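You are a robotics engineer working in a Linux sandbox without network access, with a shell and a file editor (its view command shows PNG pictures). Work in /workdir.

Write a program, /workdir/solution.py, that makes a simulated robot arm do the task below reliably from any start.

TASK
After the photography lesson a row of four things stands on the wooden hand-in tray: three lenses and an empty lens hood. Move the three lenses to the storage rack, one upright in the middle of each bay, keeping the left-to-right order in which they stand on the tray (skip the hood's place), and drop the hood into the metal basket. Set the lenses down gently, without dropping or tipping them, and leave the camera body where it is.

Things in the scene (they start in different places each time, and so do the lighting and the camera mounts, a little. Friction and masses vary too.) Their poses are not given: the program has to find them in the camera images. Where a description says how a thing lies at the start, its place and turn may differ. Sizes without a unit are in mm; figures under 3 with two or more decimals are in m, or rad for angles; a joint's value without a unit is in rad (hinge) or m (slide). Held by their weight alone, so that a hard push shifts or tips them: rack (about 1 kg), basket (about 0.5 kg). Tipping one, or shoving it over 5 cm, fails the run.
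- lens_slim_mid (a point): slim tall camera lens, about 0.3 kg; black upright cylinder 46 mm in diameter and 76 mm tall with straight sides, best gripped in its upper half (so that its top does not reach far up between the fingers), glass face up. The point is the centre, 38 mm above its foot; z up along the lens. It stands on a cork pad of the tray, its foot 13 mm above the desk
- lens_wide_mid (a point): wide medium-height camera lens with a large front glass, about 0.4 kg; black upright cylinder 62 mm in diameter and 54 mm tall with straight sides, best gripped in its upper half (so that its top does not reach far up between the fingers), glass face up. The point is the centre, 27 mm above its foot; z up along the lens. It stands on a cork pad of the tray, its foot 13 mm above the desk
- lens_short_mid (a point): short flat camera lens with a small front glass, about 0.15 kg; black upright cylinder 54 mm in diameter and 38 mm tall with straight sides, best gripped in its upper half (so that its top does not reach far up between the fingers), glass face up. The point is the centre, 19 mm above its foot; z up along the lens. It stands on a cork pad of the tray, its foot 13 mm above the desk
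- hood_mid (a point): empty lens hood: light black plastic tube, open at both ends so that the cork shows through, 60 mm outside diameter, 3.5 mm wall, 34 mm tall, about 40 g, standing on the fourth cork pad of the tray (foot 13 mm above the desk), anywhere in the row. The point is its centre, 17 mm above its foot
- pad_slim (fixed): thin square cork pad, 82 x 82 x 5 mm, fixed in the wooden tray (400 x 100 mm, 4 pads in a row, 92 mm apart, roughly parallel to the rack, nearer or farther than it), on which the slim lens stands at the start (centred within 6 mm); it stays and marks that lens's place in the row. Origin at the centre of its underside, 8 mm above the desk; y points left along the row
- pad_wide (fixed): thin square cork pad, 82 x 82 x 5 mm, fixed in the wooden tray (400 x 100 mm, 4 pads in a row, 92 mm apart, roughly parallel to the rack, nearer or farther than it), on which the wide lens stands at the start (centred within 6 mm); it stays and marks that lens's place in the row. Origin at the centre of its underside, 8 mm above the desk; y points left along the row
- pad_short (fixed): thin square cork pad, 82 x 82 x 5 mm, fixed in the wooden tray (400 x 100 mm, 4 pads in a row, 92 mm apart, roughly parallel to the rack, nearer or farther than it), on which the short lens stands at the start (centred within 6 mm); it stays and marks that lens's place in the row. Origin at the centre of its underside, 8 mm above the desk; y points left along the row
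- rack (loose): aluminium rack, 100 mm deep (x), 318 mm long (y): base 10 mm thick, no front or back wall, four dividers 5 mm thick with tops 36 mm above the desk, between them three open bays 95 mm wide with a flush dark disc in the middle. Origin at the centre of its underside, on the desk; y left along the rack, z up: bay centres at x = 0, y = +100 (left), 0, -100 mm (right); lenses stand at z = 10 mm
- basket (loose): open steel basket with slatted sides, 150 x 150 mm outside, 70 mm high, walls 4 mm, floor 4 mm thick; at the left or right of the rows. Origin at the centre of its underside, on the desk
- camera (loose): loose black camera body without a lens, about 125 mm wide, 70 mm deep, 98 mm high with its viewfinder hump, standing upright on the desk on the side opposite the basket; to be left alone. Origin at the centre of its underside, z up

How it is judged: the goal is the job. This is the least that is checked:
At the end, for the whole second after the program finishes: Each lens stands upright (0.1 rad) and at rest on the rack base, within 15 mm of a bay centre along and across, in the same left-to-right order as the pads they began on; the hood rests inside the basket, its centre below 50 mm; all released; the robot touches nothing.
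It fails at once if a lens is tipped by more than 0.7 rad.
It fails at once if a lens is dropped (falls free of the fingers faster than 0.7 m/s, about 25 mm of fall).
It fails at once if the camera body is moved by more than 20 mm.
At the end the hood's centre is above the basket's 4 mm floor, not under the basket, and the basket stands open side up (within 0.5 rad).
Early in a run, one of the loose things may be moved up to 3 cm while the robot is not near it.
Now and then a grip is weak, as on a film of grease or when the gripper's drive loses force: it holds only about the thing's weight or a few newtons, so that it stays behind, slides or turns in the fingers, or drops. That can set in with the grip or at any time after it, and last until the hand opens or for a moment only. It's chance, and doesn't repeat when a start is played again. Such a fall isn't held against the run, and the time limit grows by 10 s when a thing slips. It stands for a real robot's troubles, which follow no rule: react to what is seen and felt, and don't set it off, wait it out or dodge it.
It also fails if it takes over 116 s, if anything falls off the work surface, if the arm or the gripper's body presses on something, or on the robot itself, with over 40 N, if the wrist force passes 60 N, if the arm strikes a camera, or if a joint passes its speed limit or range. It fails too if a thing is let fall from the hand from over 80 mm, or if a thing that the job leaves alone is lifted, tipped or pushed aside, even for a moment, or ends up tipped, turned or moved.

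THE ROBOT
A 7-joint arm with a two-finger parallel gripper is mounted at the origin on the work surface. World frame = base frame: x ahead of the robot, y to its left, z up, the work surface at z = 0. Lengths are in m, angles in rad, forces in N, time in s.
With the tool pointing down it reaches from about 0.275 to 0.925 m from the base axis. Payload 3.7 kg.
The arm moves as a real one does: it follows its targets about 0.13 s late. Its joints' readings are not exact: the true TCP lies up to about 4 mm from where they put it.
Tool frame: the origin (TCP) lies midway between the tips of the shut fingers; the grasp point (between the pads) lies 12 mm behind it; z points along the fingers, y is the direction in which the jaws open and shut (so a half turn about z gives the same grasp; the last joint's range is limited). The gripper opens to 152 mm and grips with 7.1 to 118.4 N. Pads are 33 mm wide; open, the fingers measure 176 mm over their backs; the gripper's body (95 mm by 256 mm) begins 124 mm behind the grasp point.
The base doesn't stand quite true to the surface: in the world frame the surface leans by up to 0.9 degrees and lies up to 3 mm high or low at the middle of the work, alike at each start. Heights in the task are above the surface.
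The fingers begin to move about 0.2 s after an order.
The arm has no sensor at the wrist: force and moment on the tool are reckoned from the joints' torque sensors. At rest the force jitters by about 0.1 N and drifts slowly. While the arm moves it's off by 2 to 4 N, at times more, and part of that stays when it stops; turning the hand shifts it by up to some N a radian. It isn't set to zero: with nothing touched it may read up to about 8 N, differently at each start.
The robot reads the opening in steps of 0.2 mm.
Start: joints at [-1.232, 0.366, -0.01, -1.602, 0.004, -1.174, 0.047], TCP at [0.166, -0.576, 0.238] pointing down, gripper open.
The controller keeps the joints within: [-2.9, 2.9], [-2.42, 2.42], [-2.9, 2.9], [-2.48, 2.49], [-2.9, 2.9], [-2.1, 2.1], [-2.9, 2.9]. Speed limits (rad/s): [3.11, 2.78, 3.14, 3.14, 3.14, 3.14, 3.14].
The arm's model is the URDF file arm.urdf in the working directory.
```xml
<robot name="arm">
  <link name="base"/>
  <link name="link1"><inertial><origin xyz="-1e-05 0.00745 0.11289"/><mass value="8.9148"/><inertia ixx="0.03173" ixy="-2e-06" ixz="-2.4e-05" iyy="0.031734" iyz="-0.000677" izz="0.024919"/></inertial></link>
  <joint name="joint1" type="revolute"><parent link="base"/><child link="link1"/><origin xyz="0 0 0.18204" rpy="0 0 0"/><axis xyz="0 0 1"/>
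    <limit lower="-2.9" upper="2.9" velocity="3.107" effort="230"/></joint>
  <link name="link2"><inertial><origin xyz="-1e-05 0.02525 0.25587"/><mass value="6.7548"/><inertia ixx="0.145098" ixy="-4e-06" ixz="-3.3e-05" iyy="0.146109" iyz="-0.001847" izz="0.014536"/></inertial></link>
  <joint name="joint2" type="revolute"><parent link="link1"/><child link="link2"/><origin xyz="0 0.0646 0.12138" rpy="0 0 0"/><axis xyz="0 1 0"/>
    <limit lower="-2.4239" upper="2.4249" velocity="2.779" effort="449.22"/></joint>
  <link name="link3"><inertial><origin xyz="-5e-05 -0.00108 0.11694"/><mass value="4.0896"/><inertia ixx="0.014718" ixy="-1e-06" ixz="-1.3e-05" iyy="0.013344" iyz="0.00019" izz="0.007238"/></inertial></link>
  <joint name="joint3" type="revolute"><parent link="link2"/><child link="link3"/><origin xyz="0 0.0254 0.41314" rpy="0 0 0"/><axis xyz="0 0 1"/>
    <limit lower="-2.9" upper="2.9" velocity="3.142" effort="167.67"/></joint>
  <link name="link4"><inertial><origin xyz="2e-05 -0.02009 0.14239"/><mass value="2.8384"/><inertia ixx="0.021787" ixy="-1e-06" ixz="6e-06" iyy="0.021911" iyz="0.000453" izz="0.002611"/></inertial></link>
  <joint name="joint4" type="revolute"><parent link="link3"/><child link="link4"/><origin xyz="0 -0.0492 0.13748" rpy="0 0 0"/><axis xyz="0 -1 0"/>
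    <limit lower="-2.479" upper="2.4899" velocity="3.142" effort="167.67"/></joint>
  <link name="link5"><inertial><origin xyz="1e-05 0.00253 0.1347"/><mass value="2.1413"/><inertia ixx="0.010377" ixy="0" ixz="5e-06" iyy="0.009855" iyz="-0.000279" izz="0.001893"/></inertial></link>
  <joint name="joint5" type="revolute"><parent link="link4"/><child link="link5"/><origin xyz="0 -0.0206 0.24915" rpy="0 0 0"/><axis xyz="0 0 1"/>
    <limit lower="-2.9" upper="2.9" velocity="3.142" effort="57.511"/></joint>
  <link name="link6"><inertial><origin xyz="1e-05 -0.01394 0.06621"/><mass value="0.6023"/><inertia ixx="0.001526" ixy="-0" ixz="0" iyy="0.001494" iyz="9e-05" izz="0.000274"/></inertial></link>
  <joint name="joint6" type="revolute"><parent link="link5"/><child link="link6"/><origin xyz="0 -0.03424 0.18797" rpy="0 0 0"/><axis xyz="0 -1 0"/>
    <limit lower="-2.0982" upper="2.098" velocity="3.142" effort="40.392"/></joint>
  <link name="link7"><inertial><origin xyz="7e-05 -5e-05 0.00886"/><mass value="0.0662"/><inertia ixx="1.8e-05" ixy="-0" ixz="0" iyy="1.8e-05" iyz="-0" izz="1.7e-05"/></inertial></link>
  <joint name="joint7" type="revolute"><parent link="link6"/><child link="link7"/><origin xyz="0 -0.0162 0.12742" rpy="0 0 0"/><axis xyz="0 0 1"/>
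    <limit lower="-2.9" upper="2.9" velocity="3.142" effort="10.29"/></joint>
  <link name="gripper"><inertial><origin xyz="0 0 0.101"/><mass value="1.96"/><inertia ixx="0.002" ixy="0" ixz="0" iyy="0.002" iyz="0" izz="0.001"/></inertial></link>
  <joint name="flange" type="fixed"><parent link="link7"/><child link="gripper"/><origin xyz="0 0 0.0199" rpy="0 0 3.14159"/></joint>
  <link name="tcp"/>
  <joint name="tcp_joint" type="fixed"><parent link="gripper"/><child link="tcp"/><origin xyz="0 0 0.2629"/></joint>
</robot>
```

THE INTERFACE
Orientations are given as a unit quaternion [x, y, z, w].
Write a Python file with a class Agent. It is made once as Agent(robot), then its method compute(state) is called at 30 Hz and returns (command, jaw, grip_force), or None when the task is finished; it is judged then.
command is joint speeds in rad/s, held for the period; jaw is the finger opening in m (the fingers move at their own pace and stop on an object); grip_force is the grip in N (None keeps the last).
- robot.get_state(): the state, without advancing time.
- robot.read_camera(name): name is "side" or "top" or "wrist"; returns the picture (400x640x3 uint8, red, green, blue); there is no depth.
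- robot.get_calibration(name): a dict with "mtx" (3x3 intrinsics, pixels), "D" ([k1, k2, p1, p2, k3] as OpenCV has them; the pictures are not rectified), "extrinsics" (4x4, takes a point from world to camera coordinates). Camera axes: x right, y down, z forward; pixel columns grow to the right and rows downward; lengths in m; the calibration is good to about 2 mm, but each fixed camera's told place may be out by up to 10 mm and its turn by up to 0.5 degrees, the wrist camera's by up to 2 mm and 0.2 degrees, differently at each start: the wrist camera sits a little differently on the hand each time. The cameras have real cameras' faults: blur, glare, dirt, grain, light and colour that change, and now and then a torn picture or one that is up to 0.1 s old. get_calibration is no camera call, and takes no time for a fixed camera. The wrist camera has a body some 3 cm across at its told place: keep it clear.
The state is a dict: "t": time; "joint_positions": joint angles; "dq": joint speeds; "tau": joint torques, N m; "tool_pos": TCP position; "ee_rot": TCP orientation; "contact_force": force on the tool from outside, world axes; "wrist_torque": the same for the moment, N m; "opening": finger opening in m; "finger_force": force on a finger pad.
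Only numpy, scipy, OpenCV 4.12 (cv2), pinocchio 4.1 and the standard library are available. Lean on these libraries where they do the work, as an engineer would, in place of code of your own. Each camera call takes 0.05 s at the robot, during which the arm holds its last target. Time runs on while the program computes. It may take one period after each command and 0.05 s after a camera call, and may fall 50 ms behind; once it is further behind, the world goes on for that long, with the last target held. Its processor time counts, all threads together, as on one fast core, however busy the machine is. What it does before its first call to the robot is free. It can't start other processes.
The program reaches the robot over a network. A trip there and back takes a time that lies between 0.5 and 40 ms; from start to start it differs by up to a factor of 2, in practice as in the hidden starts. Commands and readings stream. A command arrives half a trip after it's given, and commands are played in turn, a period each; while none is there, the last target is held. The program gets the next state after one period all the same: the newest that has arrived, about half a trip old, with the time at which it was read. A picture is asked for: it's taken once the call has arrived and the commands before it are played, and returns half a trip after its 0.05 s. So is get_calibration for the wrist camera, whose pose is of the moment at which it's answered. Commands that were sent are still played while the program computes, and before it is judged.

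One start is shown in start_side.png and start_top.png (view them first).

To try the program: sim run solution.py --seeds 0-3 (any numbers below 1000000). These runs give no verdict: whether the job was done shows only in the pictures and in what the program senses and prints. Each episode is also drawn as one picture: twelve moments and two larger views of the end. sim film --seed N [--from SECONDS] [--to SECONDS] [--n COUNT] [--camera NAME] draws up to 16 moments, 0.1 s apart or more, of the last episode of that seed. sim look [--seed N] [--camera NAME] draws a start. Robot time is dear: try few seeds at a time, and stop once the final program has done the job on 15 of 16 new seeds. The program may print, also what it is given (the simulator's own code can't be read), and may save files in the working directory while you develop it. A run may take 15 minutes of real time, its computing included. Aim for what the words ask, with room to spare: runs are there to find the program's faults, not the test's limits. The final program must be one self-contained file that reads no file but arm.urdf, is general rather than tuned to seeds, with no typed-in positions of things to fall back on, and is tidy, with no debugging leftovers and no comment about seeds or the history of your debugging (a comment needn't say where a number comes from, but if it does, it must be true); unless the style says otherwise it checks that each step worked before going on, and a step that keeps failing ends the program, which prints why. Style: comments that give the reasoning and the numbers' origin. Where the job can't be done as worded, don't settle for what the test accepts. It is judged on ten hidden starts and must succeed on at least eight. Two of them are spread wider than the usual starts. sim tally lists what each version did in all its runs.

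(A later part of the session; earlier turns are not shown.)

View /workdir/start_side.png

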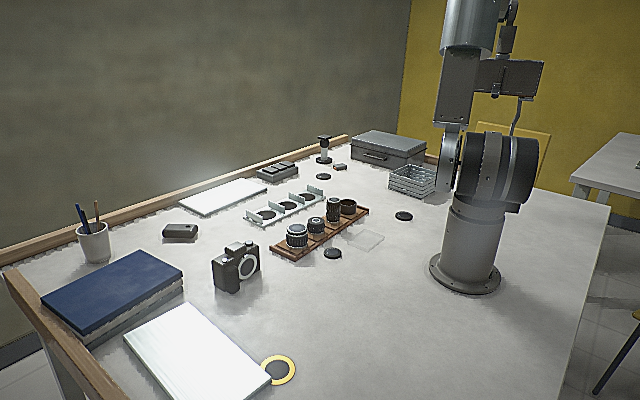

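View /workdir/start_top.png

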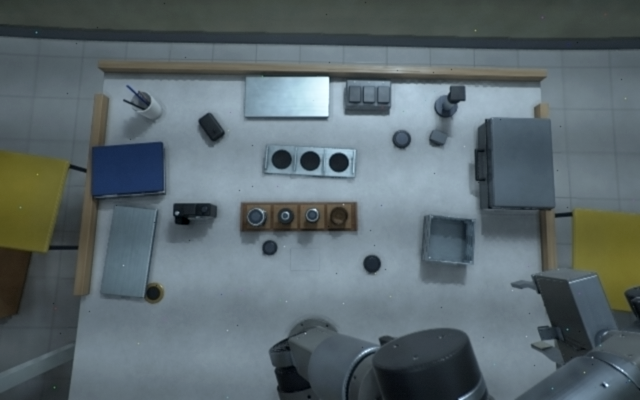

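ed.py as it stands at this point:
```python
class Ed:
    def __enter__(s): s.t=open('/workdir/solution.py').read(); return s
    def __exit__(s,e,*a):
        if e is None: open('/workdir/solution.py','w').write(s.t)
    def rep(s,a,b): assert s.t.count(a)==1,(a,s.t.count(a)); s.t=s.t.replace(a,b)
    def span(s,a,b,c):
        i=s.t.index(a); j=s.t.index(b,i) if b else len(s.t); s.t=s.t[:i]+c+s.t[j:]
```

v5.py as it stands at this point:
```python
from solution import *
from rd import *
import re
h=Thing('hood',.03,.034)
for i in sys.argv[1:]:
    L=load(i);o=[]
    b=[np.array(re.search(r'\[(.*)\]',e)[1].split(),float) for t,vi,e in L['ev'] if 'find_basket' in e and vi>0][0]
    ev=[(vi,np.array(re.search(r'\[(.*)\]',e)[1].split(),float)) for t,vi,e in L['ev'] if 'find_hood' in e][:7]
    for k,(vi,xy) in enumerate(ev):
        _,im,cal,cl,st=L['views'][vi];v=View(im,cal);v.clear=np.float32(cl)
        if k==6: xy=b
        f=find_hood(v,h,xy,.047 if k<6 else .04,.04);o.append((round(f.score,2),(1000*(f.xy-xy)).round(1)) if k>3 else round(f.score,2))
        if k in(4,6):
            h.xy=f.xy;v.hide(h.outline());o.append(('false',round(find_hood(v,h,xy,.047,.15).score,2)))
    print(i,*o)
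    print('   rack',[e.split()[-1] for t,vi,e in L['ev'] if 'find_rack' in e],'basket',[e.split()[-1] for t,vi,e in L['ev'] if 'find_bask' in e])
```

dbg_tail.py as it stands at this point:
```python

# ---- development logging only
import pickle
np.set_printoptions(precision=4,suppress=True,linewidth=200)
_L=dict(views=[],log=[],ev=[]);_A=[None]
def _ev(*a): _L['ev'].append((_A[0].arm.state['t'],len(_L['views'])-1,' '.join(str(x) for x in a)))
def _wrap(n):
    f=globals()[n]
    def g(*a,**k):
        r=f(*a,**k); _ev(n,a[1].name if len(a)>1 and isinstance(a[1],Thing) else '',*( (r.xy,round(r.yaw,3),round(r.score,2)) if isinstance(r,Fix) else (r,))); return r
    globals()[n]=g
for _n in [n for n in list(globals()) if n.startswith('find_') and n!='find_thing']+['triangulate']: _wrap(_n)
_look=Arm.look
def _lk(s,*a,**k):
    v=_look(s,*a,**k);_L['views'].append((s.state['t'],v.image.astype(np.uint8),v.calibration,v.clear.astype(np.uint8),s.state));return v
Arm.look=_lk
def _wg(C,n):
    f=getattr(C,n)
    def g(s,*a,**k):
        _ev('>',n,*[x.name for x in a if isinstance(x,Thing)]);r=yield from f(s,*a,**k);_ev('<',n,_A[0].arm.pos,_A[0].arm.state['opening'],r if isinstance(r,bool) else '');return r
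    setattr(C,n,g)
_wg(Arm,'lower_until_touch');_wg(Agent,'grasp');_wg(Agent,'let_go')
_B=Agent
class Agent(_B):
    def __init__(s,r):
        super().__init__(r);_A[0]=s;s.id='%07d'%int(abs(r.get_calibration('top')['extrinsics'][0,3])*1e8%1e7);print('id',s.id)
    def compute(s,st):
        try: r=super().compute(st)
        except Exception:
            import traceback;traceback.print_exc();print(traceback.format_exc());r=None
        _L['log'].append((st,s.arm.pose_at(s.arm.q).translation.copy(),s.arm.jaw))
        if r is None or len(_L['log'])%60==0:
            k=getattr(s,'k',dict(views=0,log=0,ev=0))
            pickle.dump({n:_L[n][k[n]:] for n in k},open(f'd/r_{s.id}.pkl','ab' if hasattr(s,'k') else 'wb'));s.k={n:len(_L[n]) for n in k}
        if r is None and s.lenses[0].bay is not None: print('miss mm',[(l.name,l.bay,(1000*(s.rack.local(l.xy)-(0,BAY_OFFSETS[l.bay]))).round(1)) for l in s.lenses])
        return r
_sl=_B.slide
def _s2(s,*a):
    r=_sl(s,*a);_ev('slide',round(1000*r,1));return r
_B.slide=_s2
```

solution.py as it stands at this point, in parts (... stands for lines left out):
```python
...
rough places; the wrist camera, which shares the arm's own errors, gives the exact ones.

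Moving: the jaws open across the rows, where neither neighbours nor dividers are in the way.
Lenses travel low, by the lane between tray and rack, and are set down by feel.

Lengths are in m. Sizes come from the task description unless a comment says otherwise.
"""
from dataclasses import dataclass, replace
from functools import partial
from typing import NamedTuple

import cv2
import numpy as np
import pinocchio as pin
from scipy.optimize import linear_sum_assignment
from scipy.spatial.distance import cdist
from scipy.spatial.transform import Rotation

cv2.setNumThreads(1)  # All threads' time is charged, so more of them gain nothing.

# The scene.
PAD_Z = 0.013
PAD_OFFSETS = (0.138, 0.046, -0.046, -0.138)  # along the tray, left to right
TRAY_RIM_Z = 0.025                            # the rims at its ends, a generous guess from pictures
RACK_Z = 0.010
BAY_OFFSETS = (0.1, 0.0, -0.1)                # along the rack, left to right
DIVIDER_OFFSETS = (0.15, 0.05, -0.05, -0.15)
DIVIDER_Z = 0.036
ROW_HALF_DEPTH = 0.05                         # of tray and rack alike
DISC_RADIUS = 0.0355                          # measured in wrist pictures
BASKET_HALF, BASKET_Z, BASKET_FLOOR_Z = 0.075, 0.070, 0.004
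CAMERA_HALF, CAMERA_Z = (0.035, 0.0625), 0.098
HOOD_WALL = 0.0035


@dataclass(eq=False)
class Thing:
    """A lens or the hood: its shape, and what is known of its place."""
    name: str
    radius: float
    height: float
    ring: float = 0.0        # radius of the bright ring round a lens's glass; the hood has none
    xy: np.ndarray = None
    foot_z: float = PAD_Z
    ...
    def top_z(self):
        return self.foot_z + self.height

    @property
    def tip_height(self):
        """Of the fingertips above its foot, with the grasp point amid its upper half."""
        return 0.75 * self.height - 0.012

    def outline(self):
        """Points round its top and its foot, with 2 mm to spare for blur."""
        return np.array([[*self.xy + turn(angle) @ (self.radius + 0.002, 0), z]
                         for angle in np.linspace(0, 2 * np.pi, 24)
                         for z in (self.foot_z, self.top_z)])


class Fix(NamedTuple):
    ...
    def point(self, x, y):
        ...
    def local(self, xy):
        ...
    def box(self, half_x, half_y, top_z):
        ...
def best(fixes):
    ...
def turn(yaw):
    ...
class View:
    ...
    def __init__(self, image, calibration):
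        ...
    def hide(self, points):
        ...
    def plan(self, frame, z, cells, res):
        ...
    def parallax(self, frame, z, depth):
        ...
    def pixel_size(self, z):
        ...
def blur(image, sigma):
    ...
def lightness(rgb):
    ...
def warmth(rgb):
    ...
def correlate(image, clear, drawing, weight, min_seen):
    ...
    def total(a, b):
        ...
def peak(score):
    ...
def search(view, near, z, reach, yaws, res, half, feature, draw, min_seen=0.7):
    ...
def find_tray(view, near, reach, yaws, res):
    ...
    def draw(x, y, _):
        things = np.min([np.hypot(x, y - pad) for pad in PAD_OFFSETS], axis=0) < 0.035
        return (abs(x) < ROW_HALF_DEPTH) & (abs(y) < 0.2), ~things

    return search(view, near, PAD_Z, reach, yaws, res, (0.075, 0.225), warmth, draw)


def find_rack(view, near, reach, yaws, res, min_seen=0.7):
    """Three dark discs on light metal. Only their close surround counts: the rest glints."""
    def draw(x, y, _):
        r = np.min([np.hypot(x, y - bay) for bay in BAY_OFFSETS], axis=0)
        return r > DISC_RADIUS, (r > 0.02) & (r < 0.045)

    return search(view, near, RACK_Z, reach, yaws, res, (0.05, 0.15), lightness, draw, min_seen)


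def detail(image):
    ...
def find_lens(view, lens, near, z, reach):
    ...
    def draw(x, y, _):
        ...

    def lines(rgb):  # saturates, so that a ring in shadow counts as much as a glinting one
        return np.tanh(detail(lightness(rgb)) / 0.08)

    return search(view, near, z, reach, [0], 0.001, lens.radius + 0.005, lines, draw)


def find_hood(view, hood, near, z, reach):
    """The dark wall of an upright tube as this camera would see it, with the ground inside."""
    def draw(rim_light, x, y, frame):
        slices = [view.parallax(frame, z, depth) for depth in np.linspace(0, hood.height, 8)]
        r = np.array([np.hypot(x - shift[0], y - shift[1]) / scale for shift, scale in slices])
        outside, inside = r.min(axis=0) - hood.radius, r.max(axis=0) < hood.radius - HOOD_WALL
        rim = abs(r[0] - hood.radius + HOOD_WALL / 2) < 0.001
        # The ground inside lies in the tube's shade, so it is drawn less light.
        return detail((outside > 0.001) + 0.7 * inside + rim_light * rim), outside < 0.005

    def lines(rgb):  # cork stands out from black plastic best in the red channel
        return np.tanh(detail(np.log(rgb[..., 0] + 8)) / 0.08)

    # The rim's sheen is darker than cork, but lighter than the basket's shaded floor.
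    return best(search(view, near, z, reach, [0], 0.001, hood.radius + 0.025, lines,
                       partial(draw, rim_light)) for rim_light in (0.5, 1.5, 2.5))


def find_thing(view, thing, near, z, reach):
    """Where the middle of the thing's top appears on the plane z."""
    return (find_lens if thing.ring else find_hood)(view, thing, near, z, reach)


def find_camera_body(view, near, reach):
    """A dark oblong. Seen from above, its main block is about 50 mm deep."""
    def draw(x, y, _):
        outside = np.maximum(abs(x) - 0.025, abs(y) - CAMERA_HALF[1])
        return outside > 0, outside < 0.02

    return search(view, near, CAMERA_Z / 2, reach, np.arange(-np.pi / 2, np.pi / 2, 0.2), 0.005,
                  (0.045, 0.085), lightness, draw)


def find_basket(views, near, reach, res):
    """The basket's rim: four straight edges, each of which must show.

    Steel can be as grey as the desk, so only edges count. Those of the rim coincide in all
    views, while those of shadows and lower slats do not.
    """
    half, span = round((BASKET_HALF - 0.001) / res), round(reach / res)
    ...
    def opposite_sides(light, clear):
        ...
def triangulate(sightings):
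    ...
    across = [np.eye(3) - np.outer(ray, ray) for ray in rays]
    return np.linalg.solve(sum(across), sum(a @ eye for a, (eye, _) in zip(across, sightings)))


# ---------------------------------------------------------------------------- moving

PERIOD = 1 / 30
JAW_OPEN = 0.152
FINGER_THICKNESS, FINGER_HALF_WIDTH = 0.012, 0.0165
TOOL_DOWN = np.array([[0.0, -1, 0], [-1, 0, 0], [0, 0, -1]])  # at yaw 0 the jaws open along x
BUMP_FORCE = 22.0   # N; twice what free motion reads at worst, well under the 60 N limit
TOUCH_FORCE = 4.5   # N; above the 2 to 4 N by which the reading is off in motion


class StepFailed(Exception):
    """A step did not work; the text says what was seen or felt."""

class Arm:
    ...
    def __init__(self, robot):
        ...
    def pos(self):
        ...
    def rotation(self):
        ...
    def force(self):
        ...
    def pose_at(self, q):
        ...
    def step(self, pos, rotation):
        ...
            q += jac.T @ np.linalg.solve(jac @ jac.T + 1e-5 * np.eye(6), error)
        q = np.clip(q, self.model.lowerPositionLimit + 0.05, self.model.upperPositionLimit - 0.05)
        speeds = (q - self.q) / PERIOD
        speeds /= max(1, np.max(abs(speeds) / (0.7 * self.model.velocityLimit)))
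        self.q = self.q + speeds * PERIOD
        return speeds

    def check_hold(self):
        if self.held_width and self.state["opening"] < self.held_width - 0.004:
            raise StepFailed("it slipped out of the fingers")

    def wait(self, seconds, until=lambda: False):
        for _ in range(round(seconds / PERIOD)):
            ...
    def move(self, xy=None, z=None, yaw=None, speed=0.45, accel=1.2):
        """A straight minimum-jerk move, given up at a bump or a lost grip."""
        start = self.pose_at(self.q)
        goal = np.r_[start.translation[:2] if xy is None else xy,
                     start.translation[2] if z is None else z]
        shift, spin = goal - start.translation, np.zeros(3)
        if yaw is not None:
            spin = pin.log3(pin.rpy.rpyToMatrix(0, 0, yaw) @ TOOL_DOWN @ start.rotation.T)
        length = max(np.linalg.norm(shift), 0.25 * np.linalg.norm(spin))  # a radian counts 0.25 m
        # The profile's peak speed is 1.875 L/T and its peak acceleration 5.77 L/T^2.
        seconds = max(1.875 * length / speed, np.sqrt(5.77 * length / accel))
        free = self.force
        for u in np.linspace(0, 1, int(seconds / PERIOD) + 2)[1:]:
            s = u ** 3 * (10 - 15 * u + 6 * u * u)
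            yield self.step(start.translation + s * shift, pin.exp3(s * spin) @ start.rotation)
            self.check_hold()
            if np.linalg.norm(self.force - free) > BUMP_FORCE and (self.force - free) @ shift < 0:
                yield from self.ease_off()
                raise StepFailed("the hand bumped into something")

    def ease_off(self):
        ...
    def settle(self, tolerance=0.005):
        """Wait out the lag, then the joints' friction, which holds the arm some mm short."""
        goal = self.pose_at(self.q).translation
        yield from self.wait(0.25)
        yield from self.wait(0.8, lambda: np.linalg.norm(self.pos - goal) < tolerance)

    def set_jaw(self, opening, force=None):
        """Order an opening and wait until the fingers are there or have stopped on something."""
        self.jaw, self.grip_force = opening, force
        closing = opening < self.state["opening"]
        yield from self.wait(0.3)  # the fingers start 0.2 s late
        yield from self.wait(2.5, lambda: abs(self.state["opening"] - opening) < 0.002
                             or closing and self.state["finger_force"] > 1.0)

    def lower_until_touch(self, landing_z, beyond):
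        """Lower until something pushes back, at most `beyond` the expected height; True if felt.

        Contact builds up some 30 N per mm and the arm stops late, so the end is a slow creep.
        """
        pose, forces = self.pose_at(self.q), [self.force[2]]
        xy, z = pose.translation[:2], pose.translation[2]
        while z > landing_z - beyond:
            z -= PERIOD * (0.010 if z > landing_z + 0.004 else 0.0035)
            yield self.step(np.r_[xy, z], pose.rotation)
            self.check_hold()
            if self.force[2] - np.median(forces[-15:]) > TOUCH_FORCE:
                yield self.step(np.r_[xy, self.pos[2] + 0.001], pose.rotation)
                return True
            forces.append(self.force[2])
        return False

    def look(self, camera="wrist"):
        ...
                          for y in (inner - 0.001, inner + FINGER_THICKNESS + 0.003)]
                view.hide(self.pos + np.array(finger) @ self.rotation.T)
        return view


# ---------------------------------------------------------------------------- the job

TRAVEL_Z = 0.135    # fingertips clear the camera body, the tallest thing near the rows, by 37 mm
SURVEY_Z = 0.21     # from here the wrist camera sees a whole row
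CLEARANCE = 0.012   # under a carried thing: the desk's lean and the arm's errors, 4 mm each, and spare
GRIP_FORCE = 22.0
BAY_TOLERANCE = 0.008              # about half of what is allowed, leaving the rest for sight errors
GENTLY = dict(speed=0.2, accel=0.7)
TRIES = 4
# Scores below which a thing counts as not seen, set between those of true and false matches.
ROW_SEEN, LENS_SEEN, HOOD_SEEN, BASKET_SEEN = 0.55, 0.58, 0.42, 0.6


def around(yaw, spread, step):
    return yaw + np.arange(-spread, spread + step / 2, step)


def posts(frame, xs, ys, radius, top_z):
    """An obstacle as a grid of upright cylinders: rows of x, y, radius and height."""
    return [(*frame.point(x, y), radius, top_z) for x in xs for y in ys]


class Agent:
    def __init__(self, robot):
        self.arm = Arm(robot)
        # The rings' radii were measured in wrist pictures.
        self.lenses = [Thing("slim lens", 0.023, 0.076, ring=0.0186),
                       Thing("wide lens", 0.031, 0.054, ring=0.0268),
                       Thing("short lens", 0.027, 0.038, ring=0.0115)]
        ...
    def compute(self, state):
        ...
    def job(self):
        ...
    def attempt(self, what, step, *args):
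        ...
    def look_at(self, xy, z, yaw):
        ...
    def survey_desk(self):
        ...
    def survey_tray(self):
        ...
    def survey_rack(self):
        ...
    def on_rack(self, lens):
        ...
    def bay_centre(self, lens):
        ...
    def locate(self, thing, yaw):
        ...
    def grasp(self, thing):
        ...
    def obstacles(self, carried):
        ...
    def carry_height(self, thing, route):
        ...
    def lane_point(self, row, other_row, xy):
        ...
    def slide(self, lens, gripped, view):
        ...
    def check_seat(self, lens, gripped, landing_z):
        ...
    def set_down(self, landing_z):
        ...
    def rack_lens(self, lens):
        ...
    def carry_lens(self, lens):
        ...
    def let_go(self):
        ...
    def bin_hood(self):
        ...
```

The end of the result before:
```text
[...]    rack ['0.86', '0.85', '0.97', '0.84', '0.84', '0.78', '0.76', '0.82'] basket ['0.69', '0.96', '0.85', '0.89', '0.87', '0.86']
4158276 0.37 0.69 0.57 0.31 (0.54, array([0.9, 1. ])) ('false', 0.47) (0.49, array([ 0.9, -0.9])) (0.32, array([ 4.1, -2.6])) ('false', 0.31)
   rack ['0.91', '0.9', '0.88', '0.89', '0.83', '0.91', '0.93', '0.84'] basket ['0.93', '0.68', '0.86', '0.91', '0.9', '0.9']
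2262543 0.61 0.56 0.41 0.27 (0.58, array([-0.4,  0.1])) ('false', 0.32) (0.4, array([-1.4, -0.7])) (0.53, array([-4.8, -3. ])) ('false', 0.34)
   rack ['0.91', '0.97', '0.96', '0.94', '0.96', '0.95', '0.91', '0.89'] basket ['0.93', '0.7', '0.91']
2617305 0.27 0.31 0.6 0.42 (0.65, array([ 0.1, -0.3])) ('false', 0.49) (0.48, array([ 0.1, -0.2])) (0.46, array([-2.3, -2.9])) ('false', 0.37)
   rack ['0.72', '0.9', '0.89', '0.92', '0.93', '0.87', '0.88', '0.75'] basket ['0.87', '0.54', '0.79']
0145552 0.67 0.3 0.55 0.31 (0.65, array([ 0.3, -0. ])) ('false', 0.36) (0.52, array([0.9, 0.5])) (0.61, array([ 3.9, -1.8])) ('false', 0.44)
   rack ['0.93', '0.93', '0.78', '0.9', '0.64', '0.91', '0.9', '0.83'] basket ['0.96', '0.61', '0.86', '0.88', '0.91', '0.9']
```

```bash
cd /workdir; python3 - <<'E'
from ed import Ed
with Ed() as e:
    e.span("def find_hood","def find_thing",'''def find_hood(view, hood, near, z, reach):
    """The dark wall of an upright tube as this camera would see it, with the ground inside."""
    def draw(x, y, frame):
        slices = [view.parallax(frame, z, depth) for depth in np.linspace(0, hood.height, 8)]
        r = np.array([np.hypot(x - shift[0], y - shift[1]) / scale for shift, scale in slices])
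        outside, inside = r.min(axis=0) - hood.radius, r.max(axis=0) < hood.radius - HOOD_WALL
        # The ground inside lies in the tube's shade, so it is drawn half as light.
        return detail((outside > 0) + 0.5 * inside), outside < 0.005

    def lines(rgb):  # cork stands out from black plastic best in the red channel
        return np.tanh(detail(np.log(rgb[..., 0] + 8)) / 0.08)

    return search(view, near, z, reach, [0], 0.001, hood.radius + 0.025, lines, draw)


def find_circle(view, radius, near, z, reach):
    """Edges that run round at about this radius, whichever of their sides is the light one.

    This finds the hood in the basket, whose shaded floor is no lighter than the hood's rim.
    """
    res = 0.001
    size, span = round(radius / res) + 2, round(reach / res)
    image, clear = view.plan(Fix(near, 0), z, np.full(2, size + span), res)
    light = blur(lightness(image), 1)
    # As squared complex numbers, opposite directions are equal.
    slope = (cv2.Sobel(light, -1, 1, 0) + 1j * cv2.Sobel(light, -1, 0, 1)) ** 2
    slope *= clear / (abs(slope) + 0.04 ** 2)  # about 1 on any edge, less on mere grain
    y, x = np.mgrid[-size:size + 1, -size:size + 1]
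    band = abs(res * np.hypot(x, y) - radius + 0.003) < 0.005
    inward = band * np.exp(-2j * np.arctan2(y, x)) / band.sum()
    score, place = peak(np.float32(fftconvolve(slope, inward, "valid").real))
    return Fix(near + res * (place - span), 0, score)


''')
    e.rep("from scipy.spatial.distance","from scipy.signal import fftconvolve\nfrom scipy.spatial.distance")
E
sed -i 's/find_hood(v,h,xy,.047 if/find_circle(v,.03,xy,.047 if/; s/find_hood(v,h,xy,.047,.15)/find_circle(v,.03,xy,.047,.045)/; /   rack/d' v5.py
cat >> v5.py <<'E'
    vi=[vi for t,vi,e in L['ev'] if 'find_basket' in e and vi>0][0];print('   empty',find_circle(View(*L['views'][vi][1:3]),.03,b,.04,.045).score)
E
python3 v5.py 3716547 1912839 1484074 1916798 4158276 2262543 2617305 0145552
```

```text
3716547 0.69 0.57 0.58 0.81 (0.65, array([0.6, 2.1])) ('false', 0.27) (0.62, array([0.6, 1.7])) (0.64, array([-2. , -5.8])) ('false', 0.33)
   empty 0.3502766191959381
1912839 0.47 0.79 0.83 0.59 (0.76, array([2.9, 4. ])) ('false', 0.42) (0.76, array([1.3, 0.7])) (0.73, array([-4.8,  3.6])) ('false', 0.35)
   empty 0.5216227173805237
1484074 0.69 0.72 0.88 0.47 (0.78, array([-4.4, -0.9])) ('false', 0.34) (0.71, array([-1.2, -0.2])) (0.69, array([8.9, 1.8])) ('false', 0.37)
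   empty 0.3423437178134918
1916798 0.7 0.81 0.76 0.55 (0.79, array([-1. ,  2.1])) ('false', 0.29) (0.77, array([-1.5,  0. ])) (0.66, array([-1. , -3.8])) ('false', 0.36)
   empty 0.4637128412723541
4158276 0.5 0.74 0.76 0.64 (0.73, array([-4.4,  1. ])) ('false', 0.26) (0.64, array([-3.9,  0.7])) (0.59, array([23.2,  3.5])) ('false', 0.35)
   empty 0.3766540586948395
2262543 0.83 0.78 0.6 0.62 (0.8, array([4.7, 0.2])) ('false', 0.28) (0.73, array([ 3.6, -0.2])) (0.73, array([-25.2,  -1.5])) ('false', 0.38)
   empty 0.4075189232826233
2617305 0.46 0.76 0.87 0.58 (0.73, array([-2.2,  4.1])) ('false', 0.36) (0.7, array([-1.3,  1.8])) (0.7, array([-2.1, -3.8])) ('false', 0.31)
   empty 0.41173261404037476
0145552 0.74 0.61 0.72 0.71 (0.73, array([0.8, 1.4])) ('false', 0.29) (0.76, array([-0.8,  1. ])) (0.7, array([ 3.1, -3.7])) ('false', 0.4)
   empty 0.3982636034488678
```

```bash
cd /workdir; python3 - <<'E'
from ed import Ed
with Ed() as e:
    e.span("    # As squared complex","    return Fix(near + res",'''    slope = cv2.Sobel(light, -1, 1, 0) + 1j * cv2.Sobel(light, -1, 0, 1)
    strength = clear * np.tanh(abs(slope) / 0.05)  # about 1 on any edge, less on mere grain
    y, x = np.mgrid[-size:size + 1, -size:size + 1]
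    band = abs(res * np.hypot(x, y) - radius + 0.002) < 0.004
    # The mean of cos(2a), cos(4a), ... peaks sharply where the angle a between slope and radius
    # is 0 or a half turn, and each of its terms is a convolution.
    terms = [fftconvolve(strength * np.exp(1j * n * np.angle(slope)),
                         band * np.exp(-1j * n * np.arctan2(y, x)), "valid") for n in (2, 4, 6, 8)]
    score, place = peak(np.mean(terms, axis=0).real / band.sum())
''')
E
python3 v5.py 3716547 1912839 1484074 1916798 4158276 2262543 2617305 0145552
```

```text
3716547 0.43 0.3 0.37 0.56 (0.5, array([0.3, 1.7])) ('false', 0.12) (0.46, array([1. , 2.2])) (0.49, array([-2.9, -4.1])) ('false', 0.2)
   empty 0.13533238693992375
1912839 0.2 0.57 0.57 0.32 (0.61, array([1.4, 2.4])) ('false', 0.2) (0.56, array([0.9, 1.6])) (0.6, array([-2.7,  2.8])) ('false', 0.19)
   empty 0.22050039302189525
1484074 0.51 0.49 0.65 0.25 (0.65, array([-3.6, -0.4])) ('false', 0.2) (0.49, array([-1.4,  0.6])) (0.46, array([6.3, 0.8])) ('false', 0.27)
   empty 0.17322288452758405
1916798 0.34 0.62 0.47 0.18 (0.56, array([-0.8,  1.6])) ('false', 0.14) (0.52, array([-1. ,  2.4])) (0.42, array([-0.5, -2.2])) ('false', 0.19)
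   empty 0.2124214165529154
4158276 0.24 0.48 0.54 0.36 (0.48, array([-4.3,  1.2])) ('false', 0.16) (0.42, array([-2.8,  0.9])) (0.38, array([-4.6, -2.8])) ('false', 0.22)
   empty 0.15289209597003908
2262543 0.55 0.64 0.33 0.35 (0.66, array([3.9, 0.2])) ('false', 0.14) (0.53, array([1.6, 0.9])) (0.46, array([-0.9, -2.8])) ('false', 0.37)
   empty 0.20987455148294853
2617305 0.16 0.5 0.62 0.35 (0.49, array([-1.3,  3. ])) ('false', 0.19) (0.51, array([-1.2,  2.7])) (0.47, array([-2.9, -1.4])) ('false', 0.2)
   empty 0.2097352207661217
0145552 0.43 0.33 0.52 0.45 (0.56, array([-1.1,  0.9])) ('false', 0.11) (0.58, array([-1.4,  1.6])) (0.47, array([ 1.7, -1.9])) ('false', 0.24)
   empty 0.17998575035087483
```

```bash
cd /workdir; python3 - <<'E'
from ed import Ed
with Ed() as e:
    e.rep("from functools import partial\n","")
    e.rep("HOOD_WALL = 0.0035\n","""HOOD_WALL = 0.0035

# The fingertips reach this far below a thing's top. The grasp point is 12 mm behind them, and
# so in the upper half even of the short lens.
GRIP_DEPTH = 0.023
""")
    e.rep('''"""Of the fingertips above its foot, with the grasp point amid its upper half."""
        return 0.75 * self.height - 0.012''','''"""Of the gripping fingertips above its foot."""
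        return self.height - GRIP_DEPTH''')
    e.rep("JAW_OPEN = 0.152\n","JAW_OPEN = 0.11     # wide enough to keep the fingers out of the middle of the wrist picture\n")
    e.rep("# N; twice what free motion reads at worst, well under the 60 N limit","# N; well above what free motion reads, well under the 60 N limit")
    e.span("    def check_hold","    def wait",'''    @property
    def holding(self):
        """The fingers keep pressing, so they close further as soon as a thing is gone."""
        return self.held_width is not None and self.state["opening"] > self.held_width - 0.004

    def check_hold(self):
        if self.held_width is not None and not self.holding:
            raise StepFailed("it slipped out of the fingers")

''')
    e.span("    def lower_until_touch","    def look(",'''    def release(self, gap=0.014):
        """Open to `gap` each side: joint friction makes the hand stray up to 7 mm as it rises."""
        width, self.held_width = self.held_width or self.state["opening"], None
        yield from self.set_jaw(width + 2 * gap)

    def lower_until_touch(self, expected_z, lowest_z):
        """Lower until something pushes back, at most to lowest_z; True if it was felt.

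        Contact is stiff and the arm stops late: in trials a landing at 10 mm/s pressed with up
        to 43 N. So the stretch where contact is expected is taken at a third of that speed.
        """
        pose, forces = self.pose_at(self.q), [self.force[2]]
        xy, z = pose.translation[:2], pose.translation[2]
        while z > lowest_z:
            z -= PERIOD * (0.008 if z > expected_z + 0.003 else 0.0035)
            yield self.step(np.r_[xy, z], pose.rotation)
            self.check_hold()
            if self.force[2] - np.median(forces[-15:]) > TOUCH_FORCE:
                yield self.step(np.r_[xy, self.pos[2] + 0.001], pose.rotation)
                return True
            forces.append(self.force[2])
        return False

''')
    e.span("TRAVEL_Z =","def around",'''TRAVEL_Z = 0.135   # fingertips clear the camera body, the tallest thing near the rows, by 37 mm
SURVEY_Z = 0.17    # from here the wrist camera sees the whole rack or basket
TRAY_SURVEY_Z = 0.21                 # the tray is longer
CLEARANCE = 0.012  # under a carried thing: 4 mm each for the desk's lean, the arm's error and spare
GRIP_FORCE = 22.0  # N; holds four times the heaviest lens at a friction of 0.4, and spares the hood
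GENTLY = dict(speed=0.2, accel=0.7)  # adds only 7 % to the load on the grip
BAY_TOLERANCE = 0.008                # about half of what is allowed; the rest is for sight errors
TRIES = 4
# Scores below which a thing counts as not seen, set under those of true matches in trial pictures.
ROW_SEEN, LENS_SEEN, HOOD_SEEN, BASKET_SEEN, CIRCLE_SEEN = 0.55, 0.58, 0.38, 0.6, 0.29


''')
    e.span("class Agent:",None,'''def height_to_clear(obstacles, centres, radius, margin=0.008):
    """The top of the tallest obstacle that a circle at any of these centres comes near."""
    gaps = cdist(obstacles[:, :2], centres).min(axis=1) - obstacles[:, 2] - radius
    return np.max(obstacles[gaps < margin, 3], initial=0)


class Agent:
    """The job, written as one generator of joint speeds that compute() steps through."""

    def __init__(self, robot):
        self.arm = Arm(robot)
        # The rings' radii were measured in wrist pictures.
        self.lenses = [Thing("slim lens", 0.023, 0.076, ring=0.0186),
                       Thing("wide lens", 0.031, 0.054, ring=0.0268),
                       Thing("short lens", 0.027, 0.038, ring=0.0115)]
        self.hood = Thing("hood", 0.030, 0.034)
        self.things = self.lenses + [self.hood]
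        self.tray = self.rack = self.basket = None
        self.dark_bodies = []
        self.desk_z = 0.0  # the desk's height as the arm reads it, near the thing being moved
        self.steps = self.job()

    def compute(self, state):
        self.arm.state = state
        speeds = next(self.steps, None)
        return None if speeds is None else (speeds, self.arm.jaw, self.arm.grip_force)

    def job(self):
        try:
            yield from self.attempt("finding tray, rack and basket", self.survey_desk)
            yield from self.attempt("measuring the rack", self.survey_rack)
            yield from self.attempt("telling the things on the tray apart", self.survey_tray)
            for lens in 2 * self.lenses:  # the second round is for a lens nudged by later work
                if self.miss(lens) > BAY_TOLERANCE:
                    yield from self.attempt(f"racking the {lens.name}", self.rack_lens, lens)
            yield from self.attempt("putting the hood in the basket", self.bin_hood)
            yield from self.attempt("checking the hood", self.check_hood)
            print("Done: the lenses were seen in their bays and the hood in the basket.")
        except StepFailed as failure:
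            print(f"Stopped: {failure}")

    def attempt(self, what, step, *args):
        """Run a step until it works. Each try starts with an empty hand and a fresh look."""
        for _ in range(TRIES):
            try:
                return (yield from step(*args))
            except StepFailed as failure:
                print(f"{self.arm.state['t']:.1f} s, {what}: {failure}")
                yield from self.withdraw()
        raise StepFailed(f"{what} failed {TRIES} times")

    def withdraw(self):
        """Empty the hand and rise straight up, clear of everything."""
        arm = self.arm
        if arm.holding:
            # Down to where even the shortest thing must be standing on the desk.
            with suppress(StepFailed):
                yield from arm.lower_until_touch(0, self.desk_z + self.hood.tip_height)
        if arm.jaw == 0:
            yield from arm.release()
        yield from arm.move(z=max(TRAVEL_Z, arm.pos[2]), **GENTLY)
        arm.jaw = JAW_OPEN

    # Looking.

    def look_at(self, xy, z, yaw):
        """A View with the wrist camera right above xy, where errors of height shift nothing."""
        yield from self.arm.move(xy - turn(yaw) @ self.arm.eye_offset, z, yaw)
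        yield from self.arm.settle()
        return self.arm.look()

    def survey_desk(self):
        """Rough places from the top camera, sought over the arm's reach (0.3 to 0.9 m ahead)."""
        yield from self.arm.wait(0.1)
        view, yaws = self.arm.look("top"), around(0, 0.6, 0.04)
        self.tray = find_tray(view, (0.6, 0), 0.3, yaws, 0.005)
        view.hide(self.tray.box(ROW_HALF_DEPTH, TRAY_HALF_LENGTH, DIVIDER_Z))
        self.rack = find_rack(view, (0.6, 0), 0.3, yaws, 0.005, min_seen=0.9)
        view.hide(self.rack.box(ROW_HALF_DEPTH, RACK_HALF_LENGTH, DIVIDER_Z))
        if min(self.tray.score, self.rack.score) < ROW_SEEN:
            raise StepFailed("the top camera does not show both tray and rack")
        # Basket and camera body stand beside the rows: search a wide area on either side.
        sides = [((self.tray.xy[0] + self.rack.xy[0]) / 2, y) for y in (0.38, -0.38)]
        baskets = [find_basket([view], side, 0.24, 0.004) for side in sides]
        side = np.argmax([basket.score for basket in baskets])
        self.basket = baskets[side]
        if self.basket.score < BASKET_SEEN:
            raise StepFailed("the top camera shows no basket")
        # Other black things look much like the camera body, so keep off the four likeliest.
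        for _ in range(4):
            body = find_camera_body(view, sides[1 - side], 0.18)
            view.hide(body.box(*CAMERA_HALF, CAMERA_Z))
            self.dark_bodies.append(body)

    def survey_tray(self):
        """Which thing stands on which pad, and so which lens goes to which bay."""
        view = yield from self.look_at(self.tray.xy, TRAY_SURVEY_Z, self.tray.yaw)
        tray = find_tray(view, self.tray.xy, 0.03, around(self.tray.yaw, 0.06, 0.015), 0.002)
        # A thing may be 6 mm off its pad's centre and have been moved by another 30 mm.
        fixes = [[find_thing(view, thing, tray.point(0, pad), thing.top_z, 0.04)
                  for pad in PAD_OFFSETS] for thing in self.things]
        _, pads = linear_sum_assignment([[-fix.score for fix in row] for row in fixes])
        for thing, row, pad in zip(self.things, fixes, pads):
            if thing.ring and row[pad].score < LENS_SEEN:
                raise StepFailed(f"the {thing.name} is not to be seen")
            thing.xy = row[pad].xy
        self.tray = tray
        for bay, lens in enumerate(sorted(self.lenses, key=lambda lens: -tray.local(lens.xy)[1])):
            lens.bay = bay

    def survey_rack(self):
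        """Measure the rack and the lenses that stand in it."""
        view = yield from self.look_at(self.rack.xy, SURVEY_Z, self.rack.yaw)
        for lens in self.lenses:
            if lens.stands_on(self.rack):
                fix = find_lens(view, lens, lens.xy, lens.top_z, 0.04)
                if fix.score < LENS_SEEN:
                    raise StepFailed(f"the {lens.name} is not to be seen upright in the rack")
                lens.xy = fix.xy
                view.hide(lens.outline())
        rack = find_rack(view, self.rack.xy, 0.05, around(self.rack.yaw, 0.12, 0.015), 0.0015,
                         min_seen=0.25)
        if rack.score < ROW_SEEN:
            raise StepFailed("the rack is not to be seen")
        self.rack = rack

    def survey_basket(self):
        """Measure the basket from two places; returns the Fix of the hood's best place in it."""
        # The hand's long body is turned along y, so that it does not reach over the things behind.
        views = []
        for aside in (0.02, -0.02):
            view = yield from self.look_at(self.basket.xy + (0, aside), SURVEY_Z, np.pi / 2)
            views.append(view)
        basket = find_basket(views, self.basket.xy, 0.07, 0.002)
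        if basket.score < BASKET_SEEN:
            raise StepFailed("the basket is not to be seen")
        self.basket = basket

    def hood_in_basket(self):
        view = yield from self.look_at(self.basket.xy, TRAVEL_Z, np.pi / 2)
        top_z = self.desk_z + BASKET_FLOOR_Z + self.hood.height
        fix = find_circle(view, self.hood.radius, self.basket.xy, top_z, 0.05)
        return fix.score >= CIRCLE_SEEN

    def locate(self, thing):
        """Measure a thing's place and height from two views, ending with the hand above it."""
        seen = LENS_SEEN if thing.ring else HOOD_SEEN
        row = self.rack if thing.stands_on(self.rack) else self.tray
        first = yield from self.look_at(thing.xy, TRAVEL_Z, row.yaw)
        for other in self.things:
            if other is not thing:  # it may have been moved into the way since it was last seen
                fix = find_thing(first, other, other.xy, other.top_z, 0.035)
                if fix.score >= LENS_SEEN and other.stands_on(self.tray):
                    other.xy = fix.xy
                first.hide(other.outline())
        fix = find_thing(first, thing, thing.xy, thing.top_z, 0.045)
        if fix.score < seen:  # a thing that fell may have skidded
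            fix = find_thing(first, thing, thing.xy, thing.top_z, 0.15)
        if fix.score < seen:
            raise StepFailed("it is not to be seen standing upright")
        self.arm.jaw = 2 * (thing.radius + GRASP_GAP)
        yield from self.arm.move(fix.xy)
        yield from self.arm.settle()
        second = self.arm.look()
        again = find_thing(second, thing, fix.xy, thing.top_z, 0.012)
        top = triangulate([(first.eye, np.r_[fix.xy, thing.top_z]),
                           (second.eye, np.r_[again.xy, thing.top_z])])
        foot_z = top[2] - thing.height
        # Its foot must come out between desk and pad; this also rules out flat look-alikes.
        if again.score < seen or not -CLEARANCE < foot_z < PAD_Z + CLEARANCE:
            raise StepFailed("two views of it do not agree")
        thing.xy, thing.foot_z = top[:2], foot_z
        if thing.stands_on(self.tray):
            self.desk_z = foot_z - PAD_Z

    def slide(self, lens, gripped, view):
        """How far a lens has slid down the fingers between two Views."""
        # With the old calibration, a lens that has not moved in the hand appears at its old
        # place. The camera sees the hand aslant, so a slide shows as a shift.
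        before, now = (find_lens(View(v.image, gripped.calibration), lens, lens.xy, lens.top_z, 0.015)
                       for v in (gripped, view))
        sight = np.r_[lens.xy, lens.top_z] - gripped.eye
        slide = np.linalg.norm(now.xy - before.xy) * abs(sight[2]) / np.linalg.norm(sight[:2])
        return min(slide, GRIP_DEPTH)

    # Planning.

    def bay_centre(self, lens):
        return self.rack.point(0, BAY_OFFSETS[lens.bay])

    def miss(self, lens):
        return np.linalg.norm(lens.xy - self.bay_centre(lens))

    def bay_entry(self, lens):
        return lane_point(self.rack, self.tray, self.bay_centre(lens))

    def obstacles(self, moved, spare):
        """All but the thing being moved, with `spare` round the basket and the camera body."""
        across = np.linspace(-ROW_HALF_DEPTH, ROW_HALF_DEPTH, 11)
        ends, walls = np.array([-1, 1]), np.linspace(-BASKET_HALF, BASKET_HALF, 15)
        found = [(*thing.xy, thing.radius, thing.top_z - self.desk_z)
                 for thing in self.things if thing is not moved]
        found += posts(self.rack, across, DIVIDER_OFFSETS, 0.0025, DIVIDER_Z)
        found += posts(self.tray, across, ends * (TRAY_HALF_LENGTH - 0.004), 0.004, TRAY_RIM_Z)
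        found += posts(self.basket, walls, walls, spare, BASKET_Z)
        for body in self.dark_bodies:
            found += posts(body, [0], (-0.04, 0, 0.04), CAMERA_HALF[0] + spare, CAMERA_Z)
        return np.array(found)

    def grasp_yaw(self, thing):
        """Across the row if the open fingers have room there, else the least turn that gives room."""
        obstacles = self.obstacles(thing, spare=0)
        reach = thing.radius + GRASP_GAP + FINGER_THICKNESS / 2
        fingers = np.array([(x, y) for x in (-reach, reach) for y in (-0.012, 0, 0.012)])

        def overlap(yaw):
            centres = thing.xy + fingers @ turn(yaw).T
            top = height_to_clear(obstacles, centres, FINGER_THICKNESS / 2, margin=0.004)
            return max(0, self.desk_z + top - thing.foot_z - thing.tip_height + 0.004)

        row = self.rack if thing.stands_on(self.rack) else self.tray
        # The last joint has far more room for turns to the left than to the right.
        return min(row.yaw + np.array([0, 0.4, -0.4, 0.8, 1.2, 1.6, 2.0, 2.4]), key=overlap)

    def carry_height(self, thing, route):
        """The lowest TCP height at which a thing and the fingers clear everything on a route."""
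        # Basket and camera body may have been moved by 30 mm since the top camera saw them.
        obstacles = self.obstacles(thing, spare=0.04)
        path = np.vstack([np.linspace(a, b, 40) for a, b in zip([thing.xy] + route, route)])
        finger = turn(self.rack.yaw) @ (thing.radius, 0)
        foot = max(PAD_Z, height_to_clear(obstacles, path, thing.radius))
        tips = height_to_clear(obstacles, np.vstack([path + finger, path - finger]), FINGER_HALF_WIDTH)
        return self.desk_z + max(foot + thing.tip_height, tips) + CLEARANCE

    # Handling.

    def grasp(self, thing, yaw):
        arm = self.arm
        yield from arm.move(thing.xy, yaw=yaw)
        yield from arm.move(z=thing.foot_z + thing.tip_height, speed=0.15)
        yield from arm.settle(0.0015)
        yield from arm.set_jaw(0.0, GRIP_FORCE)
        yield from arm.wait(0.2)
        width = arm.state["opening"]
        if abs(width - 2 * thing.radius) > 0.005:
            raise StepFailed(f"the fingers closed to {1000 * width:.0f} mm, not to its diameter")
        arm.held_width = width

    def set_down(self, landing_z, slide):
        """Stand the held lens on what is below and let go; True if the landing was felt.

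        Had the lens not slid in the fingers, it would land with the TCP at landing_z.
        """
        arm = self.arm
        if arm.pos[2] > landing_z + slide + 0.02:
            yield from arm.move(z=landing_z + slide + CLEARANCE, speed=0.1, accel=0.4)
            yield from arm.settle(0.003)
        felt = yield from arm.lower_until_touch(landing_z + slide, landing_z - 0.007)
        yield from arm.release()
        return felt

    def check_seat(self, lens, gripped, landing_z):
        """Look at the held lens and return the View. One that has slid is set down for a new grip."""
        yield from self.arm.settle()
        view = self.arm.look()
        slide = self.slide(lens, gripped, view)
        if slide > 0.003:  # firm grips measured 1 mm at most
            yield from self.set_down(landing_z, slide)
            raise StepFailed(f"it slid {1000 * slide:.0f} mm in the fingers")
        return view

    def rack_lens(self, lens):
        yield from self.locate(lens)
        if self.miss(lens) > BAY_TOLERANCE / 2:  # else it slipped out just where it belongs
            yield from self.carry_lens(lens)
        yield from self.withdraw()
        yield from self.survey_rack()
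        if self.miss(lens) > BAY_TOLERANCE:
            raise StepFailed(f"it stands {1000 * self.miss(lens):.0f} mm off the middle of its bay")

    def carry_lens(self, lens):
        """Take a lens to its bay as low as the way allows, entering by the bay's open side."""
        arm, yaw, entry = self.arm, self.grasp_yaw(lens), self.bay_entry(lens)
        routes = [[entry], [lane_point(self.tray, self.rack, lens.xy), entry]]
        heights = [self.carry_height(lens, route + [self.bay_centre(lens)]) for route in routes]
        yield from self.grasp(lens, yaw)
        gripped = arm.look()
        # The jaws centre the lens between them; along the pads it stays where it stood.
        off_centre = (0, Fix(arm.pos[:2], yaw).local(lens.xy)[1])
        start_z, hang = arm.pos[2], arm.pos[2] - lens.foot_z
        try:
            yield from arm.move(z=start_z + CLEARANCE, **GENTLY)
            yield from self.check_seat(lens, gripped, start_z)
            if abs(yaw - self.rack.yaw) > 0.5:  # a large turn sweeps the fingers: make it aloft
                yield from arm.move(z=TRAVEL_Z, **GENTLY)
                yield from arm.move(yaw=self.rack.yaw)
            yield from arm.move(z=min(heights), **GENTLY)
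            for xy in routes[np.argmin(heights)]:
                yield from arm.move(xy, yaw=self.rack.yaw, **GENTLY)
            view = yield from self.check_seat(lens, gripped, self.desk_z + hang)
            view.hide(replace(lens, xy=arm.pos[:2], foot_z=arm.pos[2] - hang).outline())
            yield from self.follow_rack(lens, view)
            yield from arm.move(self.bay_centre(lens) - turn(self.rack.yaw) @ off_centre, **GENTLY)
            yield from arm.settle(0.003)
            slide = self.slide(lens, gripped, arm.look())
            yield from self.set_down(self.desk_z + RACK_Z + hang, slide)
        finally:  # however it left the hand, this is where to look for it
            lens.xy, lens.foot_z = arm.pos[:2], self.desk_z + RACK_Z

    def follow_rack(self, lens, view):
        """In front of the bay, line up anew if the rack has been moved since it was measured."""
        for other in self.lenses:
            view.hide(other.outline())
        rack = find_rack(view, self.rack.xy, 0.035, [self.rack.yaw], 0.0015, min_seen=0.15)
        # As little as one disc may be in sight, so a better match than usual is asked for.
        if rack.score > 0.7 and np.linalg.norm(rack.xy - self.rack.xy) > 0.005:
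            self.rack = rack
            yield from self.arm.move(self.bay_entry(lens), **GENTLY)

    def bin_hood(self):
        arm, hood = self.arm, self.hood
        yield from self.survey_basket()
        if not hood.stands_on(self.tray) and (yield from self.hood_in_basket()):
            return  # it slipped out above the basket in the last try
        yield from self.locate(hood)
        # Extra height, so that it clears the rim even if it slides to the very tips of the fingers.
        height = self.carry_height(hood, [self.basket.xy]) + GRIP_DEPTH / 2
        landing_z = self.desk_z + BASKET_FLOOR_Z + hood.tip_height
        yield from self.grasp(hood, self.grasp_yaw(hood))
        try:
            yield from arm.move(z=height, **GENTLY)
            yield from arm.move(self.basket.xy, yaw=np.pi / 2, speed=0.35)
            yield from arm.settle()
            yield from arm.move(z=landing_z + GRIP_DEPTH, speed=0.12, accel=0.5)
            yield from arm.settle()
            yield from arm.lower_until_touch(landing_z, landing_z + 0.008)  # it may drop the rest
            yield from arm.release(gap=0.008)  # the walls leave less room than the rows
        finally:
            hood.xy, hood.foot_z = arm.pos[:2], self.desk_z + PAD_Z / 2
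        yield from self.withdraw()

    def check_hood(self):
        if not (yield from self.hood_in_basket()):
            raise StepFailed("it was let go in the basket, but is not to be seen there")
''')
    e.rep("def height_to_clear",'''def lane_point(row, other_row, xy):
    """The middle of the lane between tray and rack, straight out from xy in `row`."""
    facing = other_row.point(0, other_row.local(xy)[1])
    return row.point(row.local(facing)[0] / 2, row.local(xy)[1])


def height_to_clear''')
    e.rep("    def outline(self):",'''    def stands_on(self, row):
        """Whether it is well within the tray or rack with this pose."""
        return self.xy is not None and np.all(abs(row.local(self.xy)) < (0.04, 0.18))

    def outline(self):''')
    e.rep("from dataclasses","from contextlib import suppress\nfrom dataclasses")
    e.rep("ROW_HALF_DEPTH = 0.05 ","TRAY_HALF_LENGTH, RACK_HALF_LENGTH = 0.2, 0.159\nROW_HALF_DEPTH = 0.05 ")
    e.rep("GRIP_FORCE = 22.0","GRASP_GAP = 0.014  # between a thing and each finger on the way down: twice the hand's straying\nGRIP_FORCE = 22.0")
    e.rep("Measure the basket from two places; returns the Fix of the hood's best place in it.","Measure the basket from two places.")
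    e.rep("let go; True if the landing was felt.","let go.")
    e.rep("""would land with the TCP at landing_z.
""","""would land with the TCP at landing_z. A weak
        grip yields before the landing is felt; the descent then ends 7 mm further down.
""")
    e.rep("felt = yield from","yield from");e.rep("        return felt\n","")
    e.rep("at most to lowest_z; True if it was felt.","at most to lowest_z.")
    e.rep("""                return True
            forces.append(self.force[2])
        return False
""","""                return
            forces.append(self.force[2])
""")
    e.rep("yaws, res, min_seen=0.7):\n    \"\"\"Three","yaws, res, min_seen):\n    \"\"\"Three")
E
sed -i "s/_wg(Agent,'let_go')/_wg(Agent,'withdraw')/" dbg_tail.py
cat >> dbg_tail.py <<'E'
_ch=_B.carry_height
def _c2(s,t,r):
    h=_ch(s,t,r);_ev('carry',t.name,round(1000*(h-s.desk_z-t.tip_height)));return h
_B.carry_height=_c2
E
cat solution.py dbg_tail.py > dev.py; time sim run dev.py --seeds 11,15,31,40
```

```text
seed 11: ran (89.73 s, 0.96 s of it while the program computed)
  peaks (forces smoothed over 0.04 s; joint_speed as a share of its limit): {'wrist_N': 21.28, 'joint_speed': 0.65}
  printed:
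    id 0597149
    17.9 s, racking the slim lens: it slid 11 mm in the fingers
    Done: the lenses were seen in their bays and the hood in the basket.
    miss mm [('slim lens', 0, array([-1.1,  0.3])), ('wide lens', 2, array([-1.6, -2.4])), ('short lens', 1, array([-0.3,  0.5]))]
seed 15: ran (68.06 s, 0.9 s of it while the program computed)
  peaks (forces smoothed over 0.04 s; joint_speed as a share of its limit): {'wrist_N': 4.56, 'joint_speed': 0.35}
  printed:
    id 1193866
    Done: the lenses were seen in their bays and the hood in the basket.
    miss mm [('slim lens', 1, array([ 2.8, -1.4])), ('wide lens', 2, array([3.3, 1.4])), ('short lens', 0, array([ 4. , -0.4]))]
seed 31: ran (70.43 s, 0.99 s of it while the program computed)
  peaks (forces smoothed over 0.04 s; joint_speed as a share of its limit): {'wrist_N': 11.2, 'joint_speed': 0.55}
  printed:
    id 4581135
    Done: the lenses were seen in their bays and the hood in the basket.
    miss mm [('slim lens', 2, array([-2.5, -1.9])), ('wide lens', 1, array([-1.4,  0.5])), ('short lens', 0, array([-0.5,  0.3]))]
seed 40: ran (77.22 s, 0.98 s of it while the program computed)
  peaks (forces smoothed over 0.04 s; joint_speed as a share of its limit): {'wrist_N': 13.18, 'joint_speed': 0.48}
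  printed:
    id 0690973
    16.8 s, racking the slim lens: it slid 11 mm in the fingers
    Done: the lenses were seen in their bays and the hood in the basket.
    miss mm [('slim lens', 1, array([ 2.1, -0.2])), ('wide lens', 0, array([0.6, 0. ])), ('short lens', 2, array([ 3.4, -0.4]))]
seed 11 drawn, picture: /workdir/pics/film_17_11.png
seed 15 drawn, picture: /workdir/pics/film_17_15.png
seed 31 drawn, picture: /workdir/pics/film_17_31.png
seed 40 drawn, picture: /workdir/pics/film_17_40.png
4 run

real	1m48.792s
user	0m0.029s
sys	0m0.008s
```

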